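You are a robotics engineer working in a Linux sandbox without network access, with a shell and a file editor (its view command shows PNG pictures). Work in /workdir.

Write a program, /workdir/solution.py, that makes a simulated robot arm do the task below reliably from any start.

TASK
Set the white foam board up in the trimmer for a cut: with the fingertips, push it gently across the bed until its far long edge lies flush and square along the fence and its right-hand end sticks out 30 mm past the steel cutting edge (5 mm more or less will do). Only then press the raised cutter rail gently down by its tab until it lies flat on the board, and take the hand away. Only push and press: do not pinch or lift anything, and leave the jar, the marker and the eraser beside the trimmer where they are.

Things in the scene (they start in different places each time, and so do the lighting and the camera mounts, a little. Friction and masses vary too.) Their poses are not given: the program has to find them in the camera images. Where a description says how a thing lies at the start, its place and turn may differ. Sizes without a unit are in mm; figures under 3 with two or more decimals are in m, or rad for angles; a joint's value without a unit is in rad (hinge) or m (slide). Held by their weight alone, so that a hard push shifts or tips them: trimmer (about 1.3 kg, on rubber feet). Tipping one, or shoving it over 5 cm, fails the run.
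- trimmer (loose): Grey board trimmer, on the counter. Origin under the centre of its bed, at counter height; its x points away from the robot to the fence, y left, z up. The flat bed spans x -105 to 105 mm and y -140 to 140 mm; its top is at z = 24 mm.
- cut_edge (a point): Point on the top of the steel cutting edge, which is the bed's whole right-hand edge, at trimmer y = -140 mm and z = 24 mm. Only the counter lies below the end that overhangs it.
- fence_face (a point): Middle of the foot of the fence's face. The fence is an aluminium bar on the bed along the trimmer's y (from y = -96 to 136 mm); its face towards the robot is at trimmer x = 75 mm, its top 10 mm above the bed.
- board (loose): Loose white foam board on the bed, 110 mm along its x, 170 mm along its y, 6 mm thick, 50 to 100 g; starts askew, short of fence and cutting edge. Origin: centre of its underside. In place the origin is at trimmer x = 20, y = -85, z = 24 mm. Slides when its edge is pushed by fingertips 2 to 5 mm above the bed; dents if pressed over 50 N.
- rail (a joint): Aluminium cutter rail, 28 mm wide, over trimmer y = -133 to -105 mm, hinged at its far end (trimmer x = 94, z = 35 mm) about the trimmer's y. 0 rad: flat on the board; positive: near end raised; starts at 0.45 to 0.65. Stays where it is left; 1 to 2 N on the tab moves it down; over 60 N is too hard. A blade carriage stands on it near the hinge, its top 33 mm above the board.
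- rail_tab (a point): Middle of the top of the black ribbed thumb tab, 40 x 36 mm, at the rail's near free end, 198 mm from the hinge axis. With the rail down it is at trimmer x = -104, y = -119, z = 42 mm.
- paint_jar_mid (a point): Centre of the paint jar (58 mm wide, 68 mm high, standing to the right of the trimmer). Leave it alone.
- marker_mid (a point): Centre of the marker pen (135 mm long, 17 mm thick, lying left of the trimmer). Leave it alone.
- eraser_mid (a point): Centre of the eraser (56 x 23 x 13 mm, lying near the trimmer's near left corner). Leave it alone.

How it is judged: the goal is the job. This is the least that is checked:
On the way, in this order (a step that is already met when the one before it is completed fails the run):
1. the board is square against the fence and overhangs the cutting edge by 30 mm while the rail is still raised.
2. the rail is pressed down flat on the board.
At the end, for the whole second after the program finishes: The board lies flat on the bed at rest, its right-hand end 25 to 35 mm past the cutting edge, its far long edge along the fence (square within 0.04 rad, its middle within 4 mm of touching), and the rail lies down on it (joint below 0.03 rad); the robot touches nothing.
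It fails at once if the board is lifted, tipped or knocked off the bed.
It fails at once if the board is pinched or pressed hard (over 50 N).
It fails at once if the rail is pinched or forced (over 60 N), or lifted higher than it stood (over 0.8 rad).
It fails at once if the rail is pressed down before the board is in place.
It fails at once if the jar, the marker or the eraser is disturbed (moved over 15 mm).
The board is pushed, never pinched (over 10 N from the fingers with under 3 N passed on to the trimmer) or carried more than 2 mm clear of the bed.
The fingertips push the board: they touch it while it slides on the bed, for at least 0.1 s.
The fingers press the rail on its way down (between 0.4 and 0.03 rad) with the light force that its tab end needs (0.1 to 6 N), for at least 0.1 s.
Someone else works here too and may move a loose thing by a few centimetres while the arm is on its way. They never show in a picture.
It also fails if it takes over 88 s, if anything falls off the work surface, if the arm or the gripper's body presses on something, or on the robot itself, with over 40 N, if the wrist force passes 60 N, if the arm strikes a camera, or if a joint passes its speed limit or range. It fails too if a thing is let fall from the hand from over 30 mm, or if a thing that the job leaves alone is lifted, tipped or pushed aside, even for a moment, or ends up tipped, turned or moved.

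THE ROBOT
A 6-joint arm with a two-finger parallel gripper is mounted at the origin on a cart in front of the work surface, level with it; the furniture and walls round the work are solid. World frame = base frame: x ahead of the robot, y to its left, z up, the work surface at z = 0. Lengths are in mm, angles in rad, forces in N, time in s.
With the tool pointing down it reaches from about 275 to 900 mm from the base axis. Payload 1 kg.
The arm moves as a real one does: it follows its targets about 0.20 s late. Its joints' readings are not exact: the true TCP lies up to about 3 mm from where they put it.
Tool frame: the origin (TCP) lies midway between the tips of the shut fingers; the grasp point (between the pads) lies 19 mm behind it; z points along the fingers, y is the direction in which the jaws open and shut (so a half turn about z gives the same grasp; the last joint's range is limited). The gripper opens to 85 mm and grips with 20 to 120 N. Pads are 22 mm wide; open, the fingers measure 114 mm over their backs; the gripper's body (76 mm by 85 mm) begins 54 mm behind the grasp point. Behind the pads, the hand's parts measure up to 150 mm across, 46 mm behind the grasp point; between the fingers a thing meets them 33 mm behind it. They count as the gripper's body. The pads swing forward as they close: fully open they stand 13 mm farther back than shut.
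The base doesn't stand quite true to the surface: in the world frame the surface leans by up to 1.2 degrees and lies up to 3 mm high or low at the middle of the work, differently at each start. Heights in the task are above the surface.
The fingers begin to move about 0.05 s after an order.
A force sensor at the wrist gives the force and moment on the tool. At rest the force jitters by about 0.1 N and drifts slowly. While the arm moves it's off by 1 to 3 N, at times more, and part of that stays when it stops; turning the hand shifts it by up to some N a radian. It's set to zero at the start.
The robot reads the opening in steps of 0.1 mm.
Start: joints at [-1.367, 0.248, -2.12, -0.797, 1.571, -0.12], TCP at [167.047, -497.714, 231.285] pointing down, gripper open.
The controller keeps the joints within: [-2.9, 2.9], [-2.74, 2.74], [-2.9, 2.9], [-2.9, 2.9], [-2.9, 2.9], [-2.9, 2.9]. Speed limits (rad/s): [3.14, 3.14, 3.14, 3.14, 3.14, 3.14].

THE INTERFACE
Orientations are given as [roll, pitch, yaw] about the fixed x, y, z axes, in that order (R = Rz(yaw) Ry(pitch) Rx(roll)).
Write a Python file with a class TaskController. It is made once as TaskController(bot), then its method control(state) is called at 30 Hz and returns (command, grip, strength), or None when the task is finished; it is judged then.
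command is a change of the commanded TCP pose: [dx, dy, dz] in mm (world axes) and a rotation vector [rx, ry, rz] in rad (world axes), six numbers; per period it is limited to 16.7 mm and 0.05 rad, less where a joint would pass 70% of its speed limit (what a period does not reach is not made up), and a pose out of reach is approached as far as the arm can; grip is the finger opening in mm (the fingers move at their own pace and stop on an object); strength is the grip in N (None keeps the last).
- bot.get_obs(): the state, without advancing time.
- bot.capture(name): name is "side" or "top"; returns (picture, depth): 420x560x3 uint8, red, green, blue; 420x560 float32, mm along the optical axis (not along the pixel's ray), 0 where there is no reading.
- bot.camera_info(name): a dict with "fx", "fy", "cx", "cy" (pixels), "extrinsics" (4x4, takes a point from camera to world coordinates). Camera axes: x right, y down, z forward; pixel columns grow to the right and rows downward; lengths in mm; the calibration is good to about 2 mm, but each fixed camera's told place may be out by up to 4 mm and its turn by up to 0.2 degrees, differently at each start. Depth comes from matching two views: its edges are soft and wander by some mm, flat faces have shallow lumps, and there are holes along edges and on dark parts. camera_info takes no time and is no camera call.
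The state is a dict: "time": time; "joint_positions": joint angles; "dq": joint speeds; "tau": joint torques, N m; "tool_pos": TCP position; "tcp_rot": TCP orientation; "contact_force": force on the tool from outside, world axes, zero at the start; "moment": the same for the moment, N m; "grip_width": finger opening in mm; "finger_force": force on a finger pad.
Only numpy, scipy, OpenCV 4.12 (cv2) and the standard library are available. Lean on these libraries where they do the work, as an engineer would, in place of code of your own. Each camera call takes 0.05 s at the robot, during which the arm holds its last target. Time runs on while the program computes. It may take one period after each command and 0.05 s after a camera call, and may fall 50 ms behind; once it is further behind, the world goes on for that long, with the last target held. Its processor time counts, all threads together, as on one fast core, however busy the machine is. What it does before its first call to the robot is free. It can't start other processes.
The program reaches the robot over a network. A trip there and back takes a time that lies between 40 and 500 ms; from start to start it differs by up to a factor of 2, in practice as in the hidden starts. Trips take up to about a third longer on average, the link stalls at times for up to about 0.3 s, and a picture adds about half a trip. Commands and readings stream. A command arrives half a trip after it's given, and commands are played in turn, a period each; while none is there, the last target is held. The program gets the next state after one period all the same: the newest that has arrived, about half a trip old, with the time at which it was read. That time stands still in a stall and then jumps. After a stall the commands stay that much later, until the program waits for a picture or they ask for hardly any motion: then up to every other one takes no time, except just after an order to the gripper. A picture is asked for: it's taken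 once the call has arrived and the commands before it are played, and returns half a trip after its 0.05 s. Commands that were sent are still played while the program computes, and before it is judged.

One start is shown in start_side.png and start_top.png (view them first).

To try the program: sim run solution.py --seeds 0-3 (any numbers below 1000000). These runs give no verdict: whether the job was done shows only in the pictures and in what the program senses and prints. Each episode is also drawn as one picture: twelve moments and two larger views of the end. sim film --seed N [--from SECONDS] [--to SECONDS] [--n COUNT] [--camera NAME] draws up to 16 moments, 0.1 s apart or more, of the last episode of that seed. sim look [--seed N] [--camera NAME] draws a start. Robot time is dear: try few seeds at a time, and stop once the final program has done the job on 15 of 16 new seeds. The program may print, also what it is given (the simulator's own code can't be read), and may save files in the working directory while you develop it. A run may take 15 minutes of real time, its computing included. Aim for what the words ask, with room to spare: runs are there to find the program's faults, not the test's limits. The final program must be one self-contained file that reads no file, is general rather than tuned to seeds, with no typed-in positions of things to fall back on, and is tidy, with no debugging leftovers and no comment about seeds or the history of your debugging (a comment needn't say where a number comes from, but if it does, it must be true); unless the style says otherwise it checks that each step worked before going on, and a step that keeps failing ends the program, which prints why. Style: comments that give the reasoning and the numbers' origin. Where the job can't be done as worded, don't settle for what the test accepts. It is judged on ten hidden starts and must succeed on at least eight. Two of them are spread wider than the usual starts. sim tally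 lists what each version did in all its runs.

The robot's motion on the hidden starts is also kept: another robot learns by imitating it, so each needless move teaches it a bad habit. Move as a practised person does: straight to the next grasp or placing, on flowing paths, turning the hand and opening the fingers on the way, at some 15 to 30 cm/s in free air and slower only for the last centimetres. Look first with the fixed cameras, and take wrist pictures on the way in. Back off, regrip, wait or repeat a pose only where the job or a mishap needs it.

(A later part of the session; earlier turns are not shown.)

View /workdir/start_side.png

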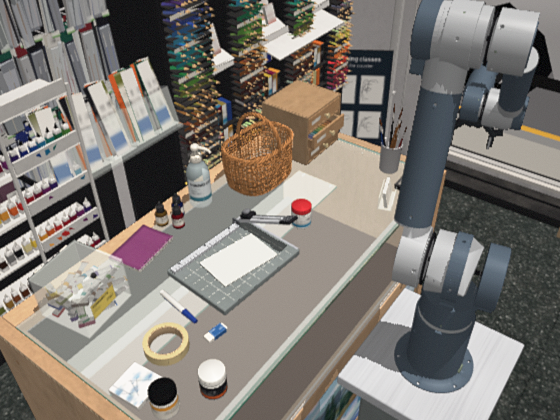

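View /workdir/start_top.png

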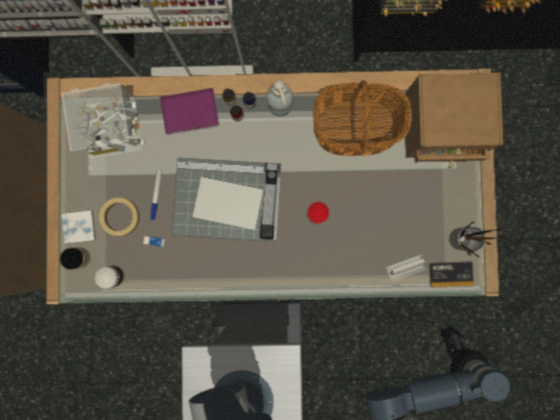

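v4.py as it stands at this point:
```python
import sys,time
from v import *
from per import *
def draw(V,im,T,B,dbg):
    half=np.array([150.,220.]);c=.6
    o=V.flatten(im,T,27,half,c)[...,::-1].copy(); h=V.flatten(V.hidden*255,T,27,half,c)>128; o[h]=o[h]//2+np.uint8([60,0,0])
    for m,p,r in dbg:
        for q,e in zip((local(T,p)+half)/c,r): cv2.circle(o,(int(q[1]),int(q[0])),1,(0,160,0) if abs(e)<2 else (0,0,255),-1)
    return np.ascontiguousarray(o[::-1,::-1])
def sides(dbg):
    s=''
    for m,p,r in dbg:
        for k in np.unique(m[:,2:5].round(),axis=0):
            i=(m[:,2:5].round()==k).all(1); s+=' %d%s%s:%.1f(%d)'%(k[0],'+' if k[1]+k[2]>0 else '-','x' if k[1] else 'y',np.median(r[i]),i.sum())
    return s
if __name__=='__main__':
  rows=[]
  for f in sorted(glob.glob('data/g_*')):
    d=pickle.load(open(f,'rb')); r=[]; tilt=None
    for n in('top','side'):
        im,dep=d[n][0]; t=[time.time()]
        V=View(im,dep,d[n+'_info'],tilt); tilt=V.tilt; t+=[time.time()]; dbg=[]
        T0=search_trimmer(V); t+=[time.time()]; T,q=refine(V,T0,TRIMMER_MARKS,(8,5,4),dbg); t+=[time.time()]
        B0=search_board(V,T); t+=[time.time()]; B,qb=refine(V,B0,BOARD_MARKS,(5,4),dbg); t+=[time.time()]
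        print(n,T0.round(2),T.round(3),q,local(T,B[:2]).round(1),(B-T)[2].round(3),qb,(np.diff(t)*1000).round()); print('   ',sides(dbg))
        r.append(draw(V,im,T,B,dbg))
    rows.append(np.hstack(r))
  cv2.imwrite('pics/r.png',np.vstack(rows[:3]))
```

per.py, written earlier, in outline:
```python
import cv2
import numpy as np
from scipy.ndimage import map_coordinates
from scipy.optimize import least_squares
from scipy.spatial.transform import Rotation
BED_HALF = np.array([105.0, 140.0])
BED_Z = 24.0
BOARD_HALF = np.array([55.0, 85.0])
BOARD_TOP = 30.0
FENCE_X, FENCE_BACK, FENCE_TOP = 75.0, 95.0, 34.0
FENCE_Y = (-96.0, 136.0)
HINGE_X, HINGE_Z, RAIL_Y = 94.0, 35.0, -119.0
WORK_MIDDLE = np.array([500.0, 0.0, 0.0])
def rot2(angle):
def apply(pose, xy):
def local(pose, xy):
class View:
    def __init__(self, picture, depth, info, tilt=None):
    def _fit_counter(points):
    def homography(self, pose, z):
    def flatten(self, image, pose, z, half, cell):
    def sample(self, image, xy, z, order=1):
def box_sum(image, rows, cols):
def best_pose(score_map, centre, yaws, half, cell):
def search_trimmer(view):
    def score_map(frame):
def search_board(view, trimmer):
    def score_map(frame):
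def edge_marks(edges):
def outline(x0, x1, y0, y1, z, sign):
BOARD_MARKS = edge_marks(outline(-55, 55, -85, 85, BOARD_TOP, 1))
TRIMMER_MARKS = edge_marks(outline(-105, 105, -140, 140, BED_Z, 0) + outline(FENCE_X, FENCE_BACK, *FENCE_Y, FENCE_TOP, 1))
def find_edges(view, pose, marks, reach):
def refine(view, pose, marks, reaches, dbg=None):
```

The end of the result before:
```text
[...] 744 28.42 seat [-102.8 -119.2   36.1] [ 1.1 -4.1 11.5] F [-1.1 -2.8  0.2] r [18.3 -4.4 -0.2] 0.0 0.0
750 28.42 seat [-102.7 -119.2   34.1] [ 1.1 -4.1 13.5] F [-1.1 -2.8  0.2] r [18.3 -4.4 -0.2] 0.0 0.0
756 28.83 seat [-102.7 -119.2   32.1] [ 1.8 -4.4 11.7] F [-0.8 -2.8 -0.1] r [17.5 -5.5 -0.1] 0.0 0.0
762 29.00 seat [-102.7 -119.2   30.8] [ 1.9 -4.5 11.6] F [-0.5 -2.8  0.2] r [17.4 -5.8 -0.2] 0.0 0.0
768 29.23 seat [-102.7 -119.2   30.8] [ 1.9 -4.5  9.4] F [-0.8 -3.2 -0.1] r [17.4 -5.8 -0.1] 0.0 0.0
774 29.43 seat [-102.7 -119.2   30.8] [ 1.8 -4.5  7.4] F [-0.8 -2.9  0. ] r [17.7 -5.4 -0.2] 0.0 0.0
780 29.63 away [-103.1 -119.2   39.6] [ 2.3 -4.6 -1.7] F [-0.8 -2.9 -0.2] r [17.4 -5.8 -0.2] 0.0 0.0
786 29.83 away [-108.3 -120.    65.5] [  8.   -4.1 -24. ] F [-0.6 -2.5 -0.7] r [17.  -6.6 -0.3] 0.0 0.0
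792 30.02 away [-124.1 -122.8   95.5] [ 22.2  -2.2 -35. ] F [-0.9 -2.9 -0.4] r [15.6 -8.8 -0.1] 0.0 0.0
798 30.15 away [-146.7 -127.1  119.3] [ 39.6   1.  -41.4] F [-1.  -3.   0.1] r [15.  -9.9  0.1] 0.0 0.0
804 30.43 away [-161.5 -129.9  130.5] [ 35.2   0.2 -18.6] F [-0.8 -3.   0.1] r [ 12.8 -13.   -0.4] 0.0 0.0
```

```bash
cd /workdir; sim film --seed 0 --from 13.2 --to 18 --n 12 --camera side; cat > l2.py <<'E'
from v4 import *
np.set_printoptions(precision=3,suppress=True,linewidth=200)
rows=[]
for f in sorted(glob.glob('data/e_*')):
    log,pics,tilt,T=pickle.load(open(f,'rb'))
    for p in pics[:2]: print(p[5]['time'],p[5]['tool_pos'],p[5]['tcp_rot'])
    for l in log[:3]: print('  ',l[3]['time'],l[3]['tool_pos'],l[3]['tcp_rot'])
    print([ (l[0],round(l[3]['finger_force'],2)) for l in log[270:345:3]])
    for n in('top','side'):
        r=[]
        for tag,nm,im,dep,info,st in pics:
            if nm==n and tag in('high','hover','fhold','hover2','short','mid','overtab'):
                u,v=proj([500+T[0],T[1],20],info).astype(int); r.append(cv2.resize(im[v-70:v+70,u-80:u+80,::-1],None,fx=1.8,fy=1.8,interpolation=cv2.INTER_CUBIC))
        rows.append(np.hstack(r))
cv2.imwrite('pics/r.png',np.vstack(rows))
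E
python3 l2.py; ls -t pics | head -3
```

View /workdir/pics/r.png

```text
picture: /workdir/pics/part_0_0.png
0.1333 [ 166.101 -493.086  224.71 ] [-3.139  0.017 -1.247]
0.3667 [ 166.016 -492.627  224.094] [-3.139  0.019 -1.247]
   0.0 [ 166.067 -492.862  224.418] [-3.139  0.018 -1.247]
   0.4417 [ 166.123 -493.002  224.603] [-3.139  0.018 -1.247]
   0.5 [ 166.047 -492.727  224.239] [-3.139  0.019 -1.247]
[('up', 0.0), ('push1', 0.0), ('push1', 0.0), ('push1', 0.0), ('push1', 0.0), ('push1', 0.0), ('push1', 0.0), ('push1', 0.04), ('push1', 0.07), ('push1', 0.06), ('push1', 0.06), ('fence', 0.06), ('fence', 0.06), ('fence', 0.09), ('fence', 0.09), ('fence', 0.09), ('fence', 0.08), ('fence', 0.07), ('fence', 0.07), ('fence', 0.07), ('fence', 0.15), ('fence', 0.66), ('fhold', 2.7), ('fhold', 4.75), ('fhold', 7.16)]
0.1833 [ 166.063 -493.306  227.331] [-3.14   0.013 -1.247]
0.3917 [ 166.055 -493.293  227.317] [-3.14   0.013 -1.247]
   0.0 [ 166.059 -493.313  227.348] [-3.14   0.013 -1.247]
   0.4917 [ 166.044 -493.327  227.338] [-3.14   0.013 -1.247]
   0.5167 [ 166.039 -493.325  227.348] [-3.14   0.013 -1.247]
[('up', 0.0), ('up', 0.0), ('push1', 0.0), ('push1', 0.0), ('push1', 0.0), ('push1', 0.0), ('push1', 0.0), ('push1', 0.0), ('push1', 0.0), ('push1', 0.0), ('push1', 0.04), ('push1', 0.07), ('fence', 0.05), ('fence', 0.05), ('fence', 0.05), ('fence', 0.05), ('fence', 0.05), ('fence', 0.05), ('fence', 0.05), ('fence', 0.05), ('fence', 0.05), ('fence', 0.06), ('fence', 0.47), ('fence', 0.86), ('fence', 1.24)]
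0.2417 [ 166.181 -493.239  227.311] [-3.14   0.013 -1.247]
0.4667 [ 166.197 -493.232  227.328] [-3.14   0.013 -1.247]
   0.0 [ 166.195 -493.233  227.317] [-3.14   0.013 -1.247]
   0.5583 [ 166.176 -493.228  227.319] [-3.14   0.013 -1.247]
   0.5917 [ 166.174 -493.234  227.313] [-3.14   0.013 -1.247]
[('up', 0.0), ('push1', 0.0), ('push1', 0.0), ('push1', 0.0), ('push1', 0.0), ('push1', 0.0), ('push1', 0.0), ('push1', 0.11), ('push1', 0.07), ('push1', 0.08), ('push1', 0.09), ('fence', 0.07), ('fence', 0.07), ('fence', 0.09), ('fence', 0.11), ('fence', 0.09), ('fence', 0.08), ('fence', 0.06), ('fence', 0.07), ('fence', 0.07), ('fence', 0.07), ('fence', 0.29), ('fence', 1.93), ('fhold', 4.78), ('fhold', 7.47)]
r.png
part_0_0.png
film_19_2.png
```

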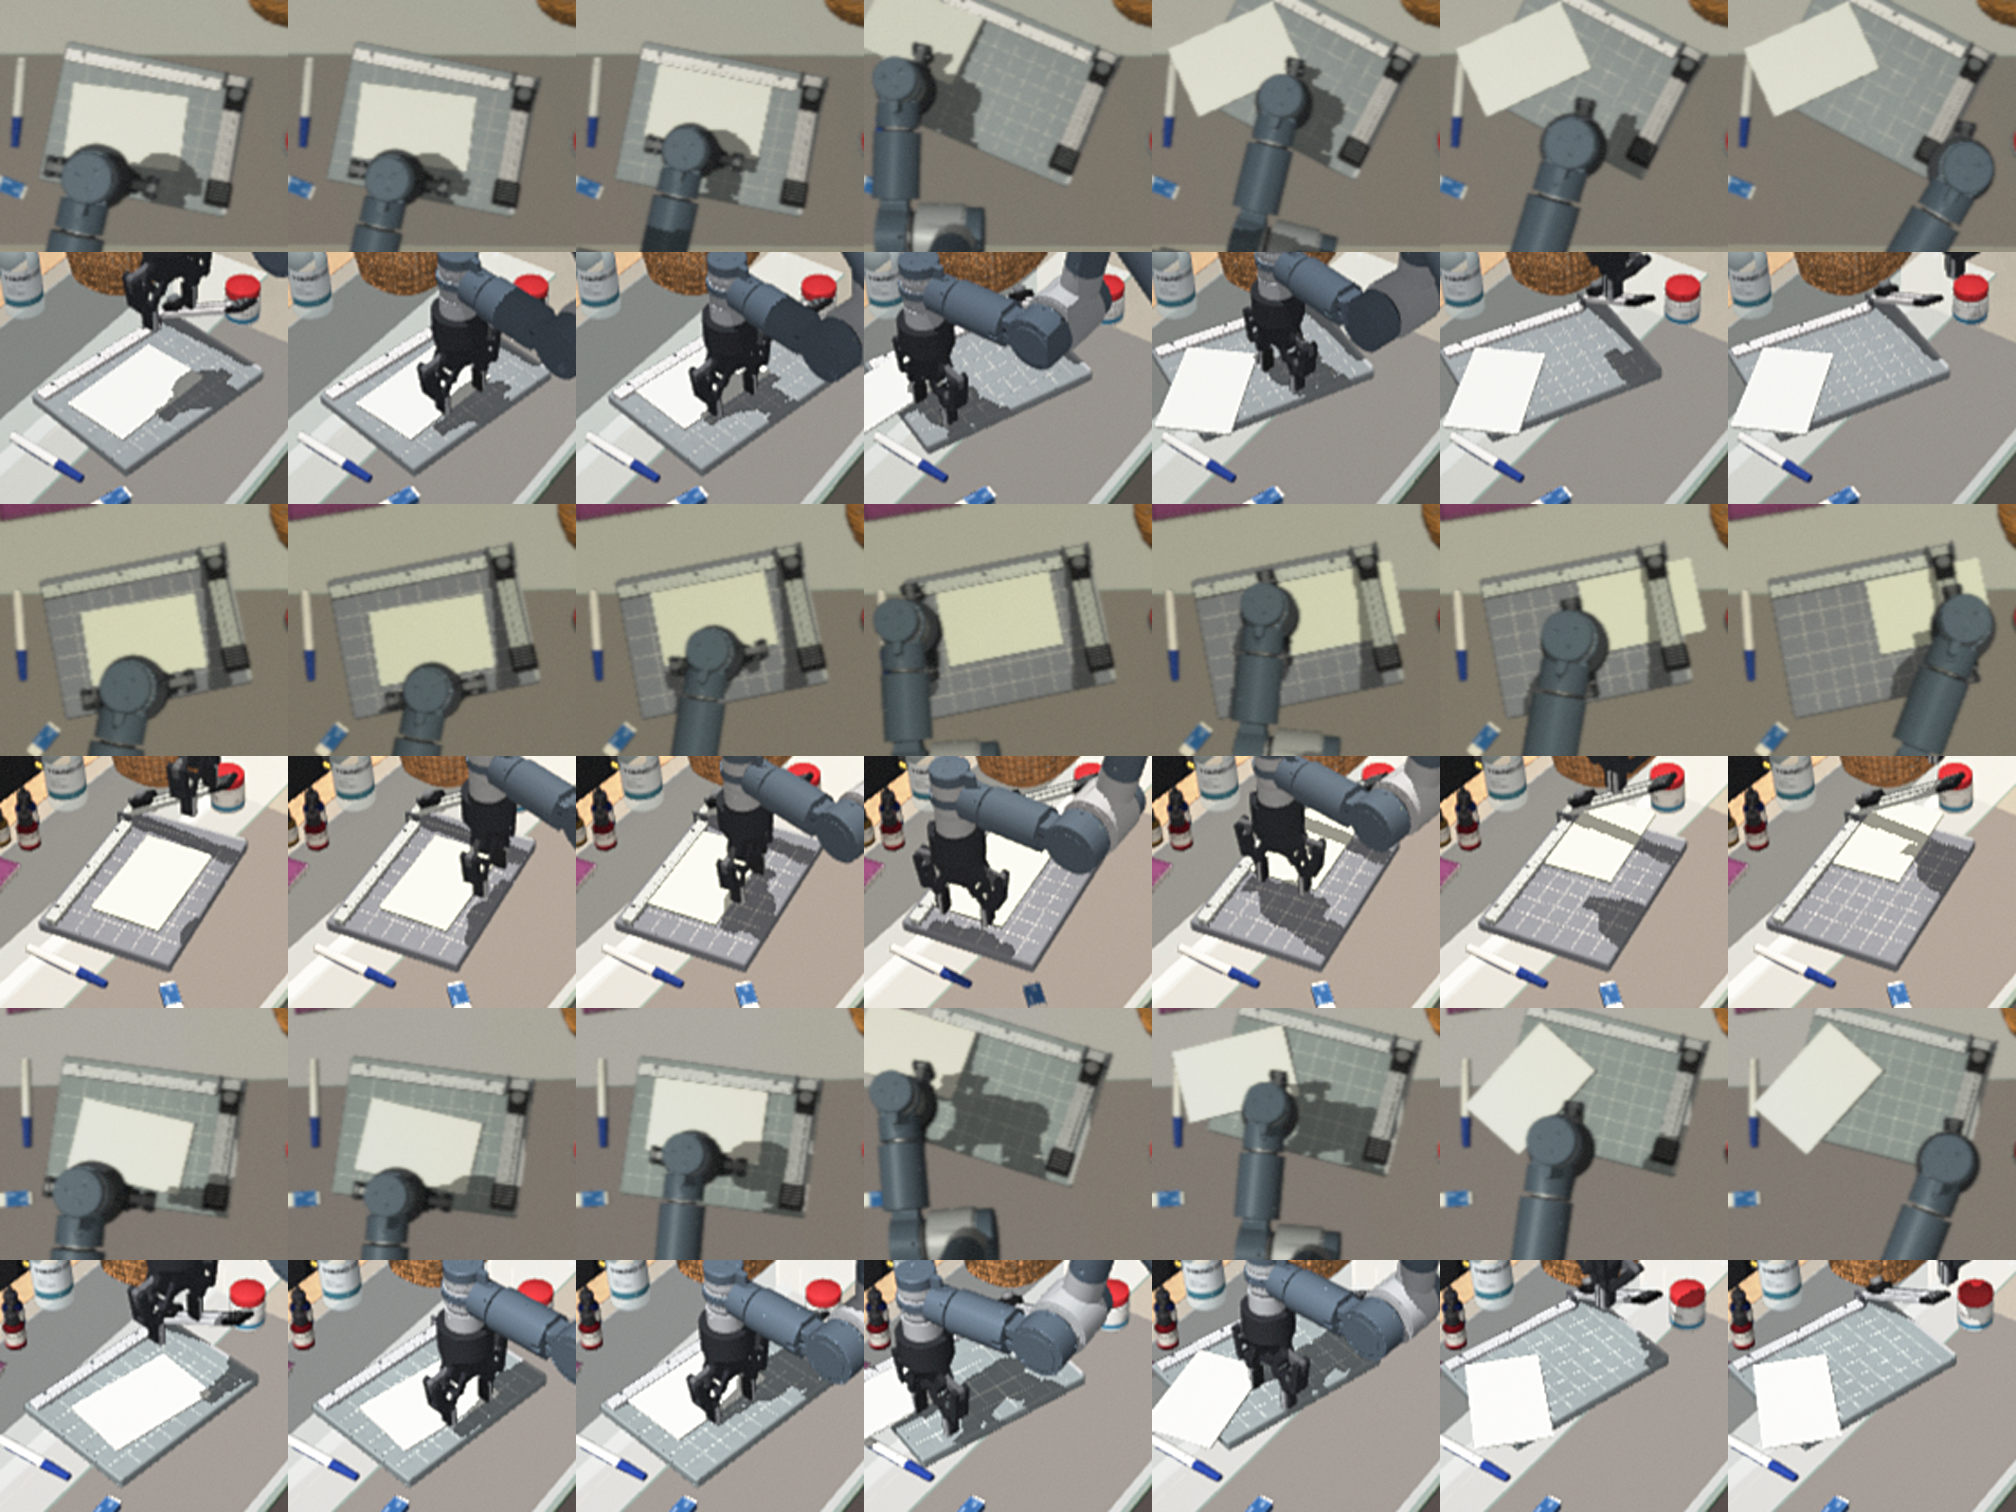

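```bash
cd /workdir; cat > l3.py <<'E'
import pickle,glob,sys,numpy as np
from per import *
np.set_printoptions(precision=1,suppress=True,linewidth=200)
for f in sorted(glob.glob('data/e_*')):
    log,pics,tilt,T=pickle.load(open(f,'rb'))
    if T[2]>0: break
def L(p):
    q=tilt.T@(p-WORK_MIDDLE); return np.r_[local(T,q[:2]),q[2]]
off=np.array([167.047,-497.714,231.285])-log[0][1]
for i,(tag,c,e,st) in enumerate(log):
    if tag in('push2','short','push3') and i%2==0 or tag in('rail','seat') and i%4==0:
        f=st['contact_force']; f=np.r_[f[:2]@rot2(T[2]),f[2]]
        print(i,'%.2f'%st['time'],tag,L(c+off),L(st['tool_pos']),'F',f,'%.1f %.3f'%(st['grip_width'],st['finger_force']))
E
python3 l3.py
```

```text
464 18.00 push2 [ 12.1 111.7  23.3] [ 12.1 112.   33. ] F [-0.8  1.9  0.2] 60.1 0.000
466 18.07 push2 [ 12.2 110.6  23.3] [ 12.  112.   29.7] F [-0.4  2.2  0.3] 60.1 0.000
468 18.13 push2 [ 12.3 108.9  23.3] [ 11.9 112.   27.5] F [-0.7  2.  -0. ] 60.1 0.000
470 18.21 push2 [ 12.4 106.5  23.3] [ 11.8 112.   25.3] F [-0.7  1.9 -0.1] 60.1 0.000
472 18.26 push2 [ 12.5 103.6  23.3] [ 11.9 112.   24.5] F [-0.5  1.8  0.1] 60.1 0.000
474 18.34 push2 [ 12.6 100.3  23.3] [ 12.2 112.   24. ] F [-0.6  1.8  0.1] 60.1 0.000
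476 18.38 push2 [12.8 96.5 23.3] [ 12.3 112.   23.8] F [-0.7  1.8  0.2] 60.1 0.000
478 18.48 push2 [13.  92.3 23.3] [ 12.4 109.9  23.6] F [-0.8  2.   0.3] 60.1 0.000
480 18.52 push2 [13.2 87.8 23.3] [ 12.6 107.9  23.6] F [-1.   2.2  0.4] 60.1 0.000
482 18.58 push2 [13.4 83.1 23.3] [ 12.7 105.3  23.6] F [-0.9  2.2 -0. ] 60.1 0.000
484 18.68 push2 [13.6 78.1 23.3] [ 13.1 100.3  23.7] F [-0.9  1.4  0.1] 60.1 0.091
486 18.73 push2 [13.8 73.1 23.3] [13.3 97.4 23.7] F [-1.   1.6  0.4] 60.1 0.133
488 18.80 push2 [14.  67.9 23.3] [13.7 92.5 23.9] F [-0.9  2.2  0.2] 60.1 0.104
490 18.87 push2 [14.2 62.7 23.3] [14.2 88.  24.1] F [-0.9  2.2  0.8] 60.1 0.116
492 18.93 push2 [14.5 57.5 23.3] [14.3 83.9 24.1] F [-1.1  2.4  0.9] 60.1 0.409
494 18.98 push2 [14.7 52.4 23.3] [14.3 79.8 24. ] F [-1.9  3.   1.7] 60.1 0.828
496 19.07 push2 [14.9 47.5 23.3] [14.4 73.9 23.9] F [-2.9  3.1  3. ] 60.1 1.616
498 19.14 push2 [15.1 42.8 23.3] [14.5 68.4 23.9] F [-4.   3.5  4.6] 60.1 2.418
500 19.21 push2 [15.3 38.3 23.3] [14.5 63.3 23.8] F [-5.1  4.3  6.4] 60.1 3.164
502 19.27 push2 [15.5 34.1 23.3] [14.6 59.2 23.8] F [-5.7  4.8  7.3] 60.1 3.755
504 19.32 push2 [15.6 30.3 23.3] [14.6 55.7 23.7] F [-6.5  5.2  8.3] 60.1 4.187
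506 19.41 push2 [15.8 26.9 23.3] [14.7 49.4 23.7] F [-7.9  5.8  9.8] 60.1 4.939
508 19.46 push2 [15.9 24.1 23.3] [14.7 46.1 23.7] F [-8.6  6.2 10.7] 60.1 5.351
510 19.53 push2 [16.  21.7 23.3] [14.8 41.4 23.7] F [-9.8  7.1 11.9] 60.1 6.096
512 19.61 push2 [16.1 20.  23.3] [14.8 36.8 23.7] F [-10.8   7.3  12.7] 60.1 6.397
514 19.66 push2 [16.1 18.9 23.3] [14.8 34.1 23.6] F [-11.8   7.8  13.7] 60.1 6.839
516 19.74 push2 [16.1 18.5 23.3] [14.8 30.  23.6] F [-12.3   7.8  14.4] 60.1 7.245
518 19.80 short [16.1 18.5 23.3] [14.9 27.5 23.6] F [-12.3   7.8  15. ] 60.1 7.542
520 19.88 short [16.1 18.5 23.3] [14.9 24.9 23.6] F [-13.    8.6  15.4] 60.1 7.879
522 19.93 short [16.1 18.5 23.3] [14.9 23.6 23.6] F [-13.4   8.6  15.5] 60.1 7.995
524 20.00 short [16.1 18.5 23.3] [14.9 22.2 23.6] F [-13.6   8.8  15.9] 60.1 8.055
526 20.07 short [16.1 18.5 23.3] [14.9 21.5 23.6] F [-13.9   8.9  16.2] 60.1 8.160
528 20.12 short [16.1 18.5 23.3] [14.9 21.2 23.6] F [-13.8   9.1  16.1] 60.1 8.178
530 20.20 short [16.1 18.5 23.3] [14.9 21.  23.6] F [-13.8   9.2  16.3] 60.1 8.241
532 20.26 short [16.1 18.5 23.3] [14.9 20.9 23.6] F [-13.8   9.1  16.2] 60.1 8.252
534 20.32 short [16.1 18.5 23.3] [14.9 20.8 23.6] F [-13.9   9.1  16.3] 60.1 8.265
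536 20.93 push3 [16.1 18.1 23.3] [14.9 20.8 23.6] F [-13.8   9.1  16.3] 60.1 8.287
538 20.99 push3 [16.2 17.  23.3] [14.9 20.8 23.6] F [-13.8   9.1  16.2] 60.1 8.287
540 21.07 push3 [16.3 15.4 23.3] [14.9 20.8 23.6] F [-13.9   9.1  16.3] 60.1 8.287
542 21.13 push3 [16.3 13.5 23.3] [14.9 20.8 23.6] F [-13.9   9.2  16.3] 60.1 8.291
544 21.20 push3 [16.4 11.5 23.3] [14.9 20.8 23.6] F [-14.1   9.9  16.5] 60.1 8.627
546 21.27 push3 [16.5  9.6 23.3] [14.9 20.  23.6] F [-13.5   9.6  15.8] 60.1 8.187
548 21.33 push3 [16.6  8.  23.3] [15.2 18.5 23.7] F [-11.4   8.2  13.8] 60.1 6.920
550 21.40 push3 [16.6  6.9 23.3] [15.5 16.7 23.7] F [-11.6   7.4  13.6] 60.1 6.807
552 21.46 push3 [16.6  6.5 23.3] [15.5 15.4 23.7] F [-12.1   8.3  14.5] 60.1 7.256
554 21.54 push3 [16.6  6.5 23.3] [15.5 13.4 23.7] F [-12.4   8.5  14.9] 60.1 7.566
556 21.60 push3 [16.6  6.5 23.3] [15.5 12.  23.7] F [-13.    8.4  15.3] 60.1 7.728
558 21.68 push3 [16.6  6.5 23.3] [15.5 10.5 23.7] F [-12.9   8.7  15.6] 60.1 7.847
560 21.73 push3 [16.6  6.5 23.3] [15.5  9.7 23.7] F [-13.1   8.5  16. ] 60.1 7.929
562 21.81 push3 [16.6  6.5 23.3] [15.5  9.1 23.7] F [-13.2   8.8  16. ] 60.1 7.995
564 21.87 push3 [16.6  6.5 23.3] [15.5  8.9 23.7] F [-13.3   8.7  16. ] 60.1 8.024
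566 21.93 push3 [16.6  6.5 23.3] [15.5  8.7 23.7] F [-13.3   9.   15.9] 60.1 8.050
568 22.00 push3 [16.6  6.5 23.3] [15.5  8.6 23.7] F [-13.3   8.9  16. ] 60.1 8.063
570 22.07 push3 [16.6  6.5 23.3] [15.5  8.6 23.7] F [-13.2   9.   16. ] 60.1 8.074
640 25.88 rail [ -46.  -123.5  175.4] [ -45.9 -123.2  175.9] F [-0.6  1.9  0. ] 0.0 0.000
644 26.02 rail [ -51.5 -123.5  169.7] [ -45.9 -123.4  175.7] F [-0.6  1.9  0.1] 0.0 0.000
648 26.16 rail [ -56.7 -123.5  163.7] [ -45.6 -123.9  175.8] F [-0.7  1.9 -0.1] 0.0 0.000
652 26.28 rail [ -61.7 -123.5  157.6] [ -47.5 -124.6  173.7] F [-0.3  1.6  0.3] 0.0 0.000
656 26.42 rail [ -66.5 -123.5  151.3] [ -53.2 -123.9  167.4] F [-0.9  1.8 -0.1] 0.0 0.000
660 26.56 rail [ -71.  -123.5  144.8] [ -58.6 -123.8  161.1] F [-1.   1.7 -0.3] 0.0 0.000
664 26.67 rail [ -75.3 -123.5  138.1] [ -62.7 -123.7  156. ] F [-0.8  2.   0.1] 0.0 0.000
668 26.80 rail [ -79.2 -123.5  131.2] [ -67.  -123.7  149.9] F [-0.7  2.   1.5] -0.0 0.534
672 26.94 rail [ -82.9 -123.5  124.2] [ -71.4 -123.7  143.4] F [0.4 2.1 0.9] -0.0 0.509
676 27.08 rail [ -86.3 -123.5  117. ] [ -75.5 -123.6  137.3] F [0.2 1.5 0.3] -0.0 0.478
680 27.22 rail [ -89.5 -123.5  109.8] [ -77.8 -123.7  133.1] F [0.7 1.7 0.9] -0.0 0.497
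684 27.35 rail [ -92.3 -123.5  102.4] [ -81.4 -123.7  126.6] F [0.4 1.7 0.8] -0.0 0.493
688 27.48 rail [ -94.8 -123.5   94.9] [ -84.9 -123.6  119.5] F [0.4 1.7 0.7] -0.0 0.487
692 27.61 rail [ -97.1 -123.5   87.3] [ -87.9 -123.7  112.8] F [0.7 2.  1.1] -0.0 0.482
696 27.76 rail [ -99.  -123.5   79.6] [ -91.2 -123.7  104.5] F [0.2 1.6 0.8] -0.0 0.477
700 27.88 rail [-100.6 -123.5   71.8] [ -93.7 -123.7   97.5] F [0.4 1.6 0.9] -0.0 0.473
704 28.02 rail [-101.9 -123.5   64. ] [ -96.1 -123.7   89.5] F [0.5 1.9 0.8] -0.0 0.469
708 28.16 seat [-102.7 -123.5   58.1] [ -98.1 -123.6   81.8] F [0.3 2.1 0.9] -0.0 0.467
712 28.25 seat [-102.7 -123.5   58.1] [ -99.3 -123.7   76.6] F [0.3 1.5 0.9] -0.0 0.465
716 28.43 seat [-102.7 -123.5   57.1] [-101.2 -123.7   66.3] F [0.1 1.2 1. ] -0.0 0.463
720 28.56 seat [-102.6 -123.5   55.8] [-102.6 -123.4   60.3] F [-0.1  1.3  0.7] -0.0 0.436
724 28.68 seat [-102.6 -123.5   54.4] [-102.8 -123.5   58.4] F [-0.6  1.8  0.9] -0.0 0.444
728 28.81 seat [-102.6 -123.5   53.1] [-102.9 -123.5   56.8] F [-0.8  2.   1.1] 0.0 0.451
732 28.95 seat [-102.6 -123.5   51.8] [-102.9 -123.6   55.4] F [-1.4  2.2  1.1] 0.0 0.457
736 29.07 seat [-102.6 -123.5   50.4] [-103.  -123.5   54. ] F [-1.4  2.   1.1] 0.0 0.459
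740 29.22 seat [-102.6 -123.5   49.1] [-103.1 -123.5   52.6] F [-1.6  2.1  0.9] 0.0 0.458
744 29.36 seat [-102.5 -123.5   47.8] [-103.1 -123.6   51.1] F [-1.5  1.8  1.1] 0.0 0.462
748 29.48 seat [-102.5 -123.5   46.4] [-103.1 -123.6   49.9] F [-1.6  1.7  1.1] 0.0 0.461
752 29.62 seat [-102.5 -123.6   45.1] [-103.1 -123.5   48.6] F [-1.3  1.4  1.1] 0.0 0.459
756 29.76 seat [-102.5 -123.6   43.8] [-103.1 -123.4   47.1] F [-1.5  1.2  1. ] 0.0 0.457
760 29.89 seat [-102.5 -123.6   42.4] [-103.2 -123.4   45.8] F [-1.2  0.9  1.2] 0.0 0.458
764 30.01 seat [-102.5 -123.6   41.1] [-103.1 -123.3   44.5] F [-1.5  1.5  1.3] 0.0 0.549
768 30.14 seat [-102.4 -123.6   40.1] [-103.  -123.4   43.8] F [-6.4  4.6  9.9] 0.0 4.827
772 30.29 seat [-102.4 -123.6   40.1] [-102.9 -123.5   43.4] F [-13.4   9.3  22.9] 0.0 11.175
776 30.42 seat [-102.4 -123.6   40.1] [-102.8 -123.6   43.2] F [-18.2  12.7  31.6] -0.0 15.600
780 30.56 seat [-102.4 -123.6   40.1] [-102.  -124.2   43.3] F [-13.9   9.7  27.6] 0.0 13.611
```

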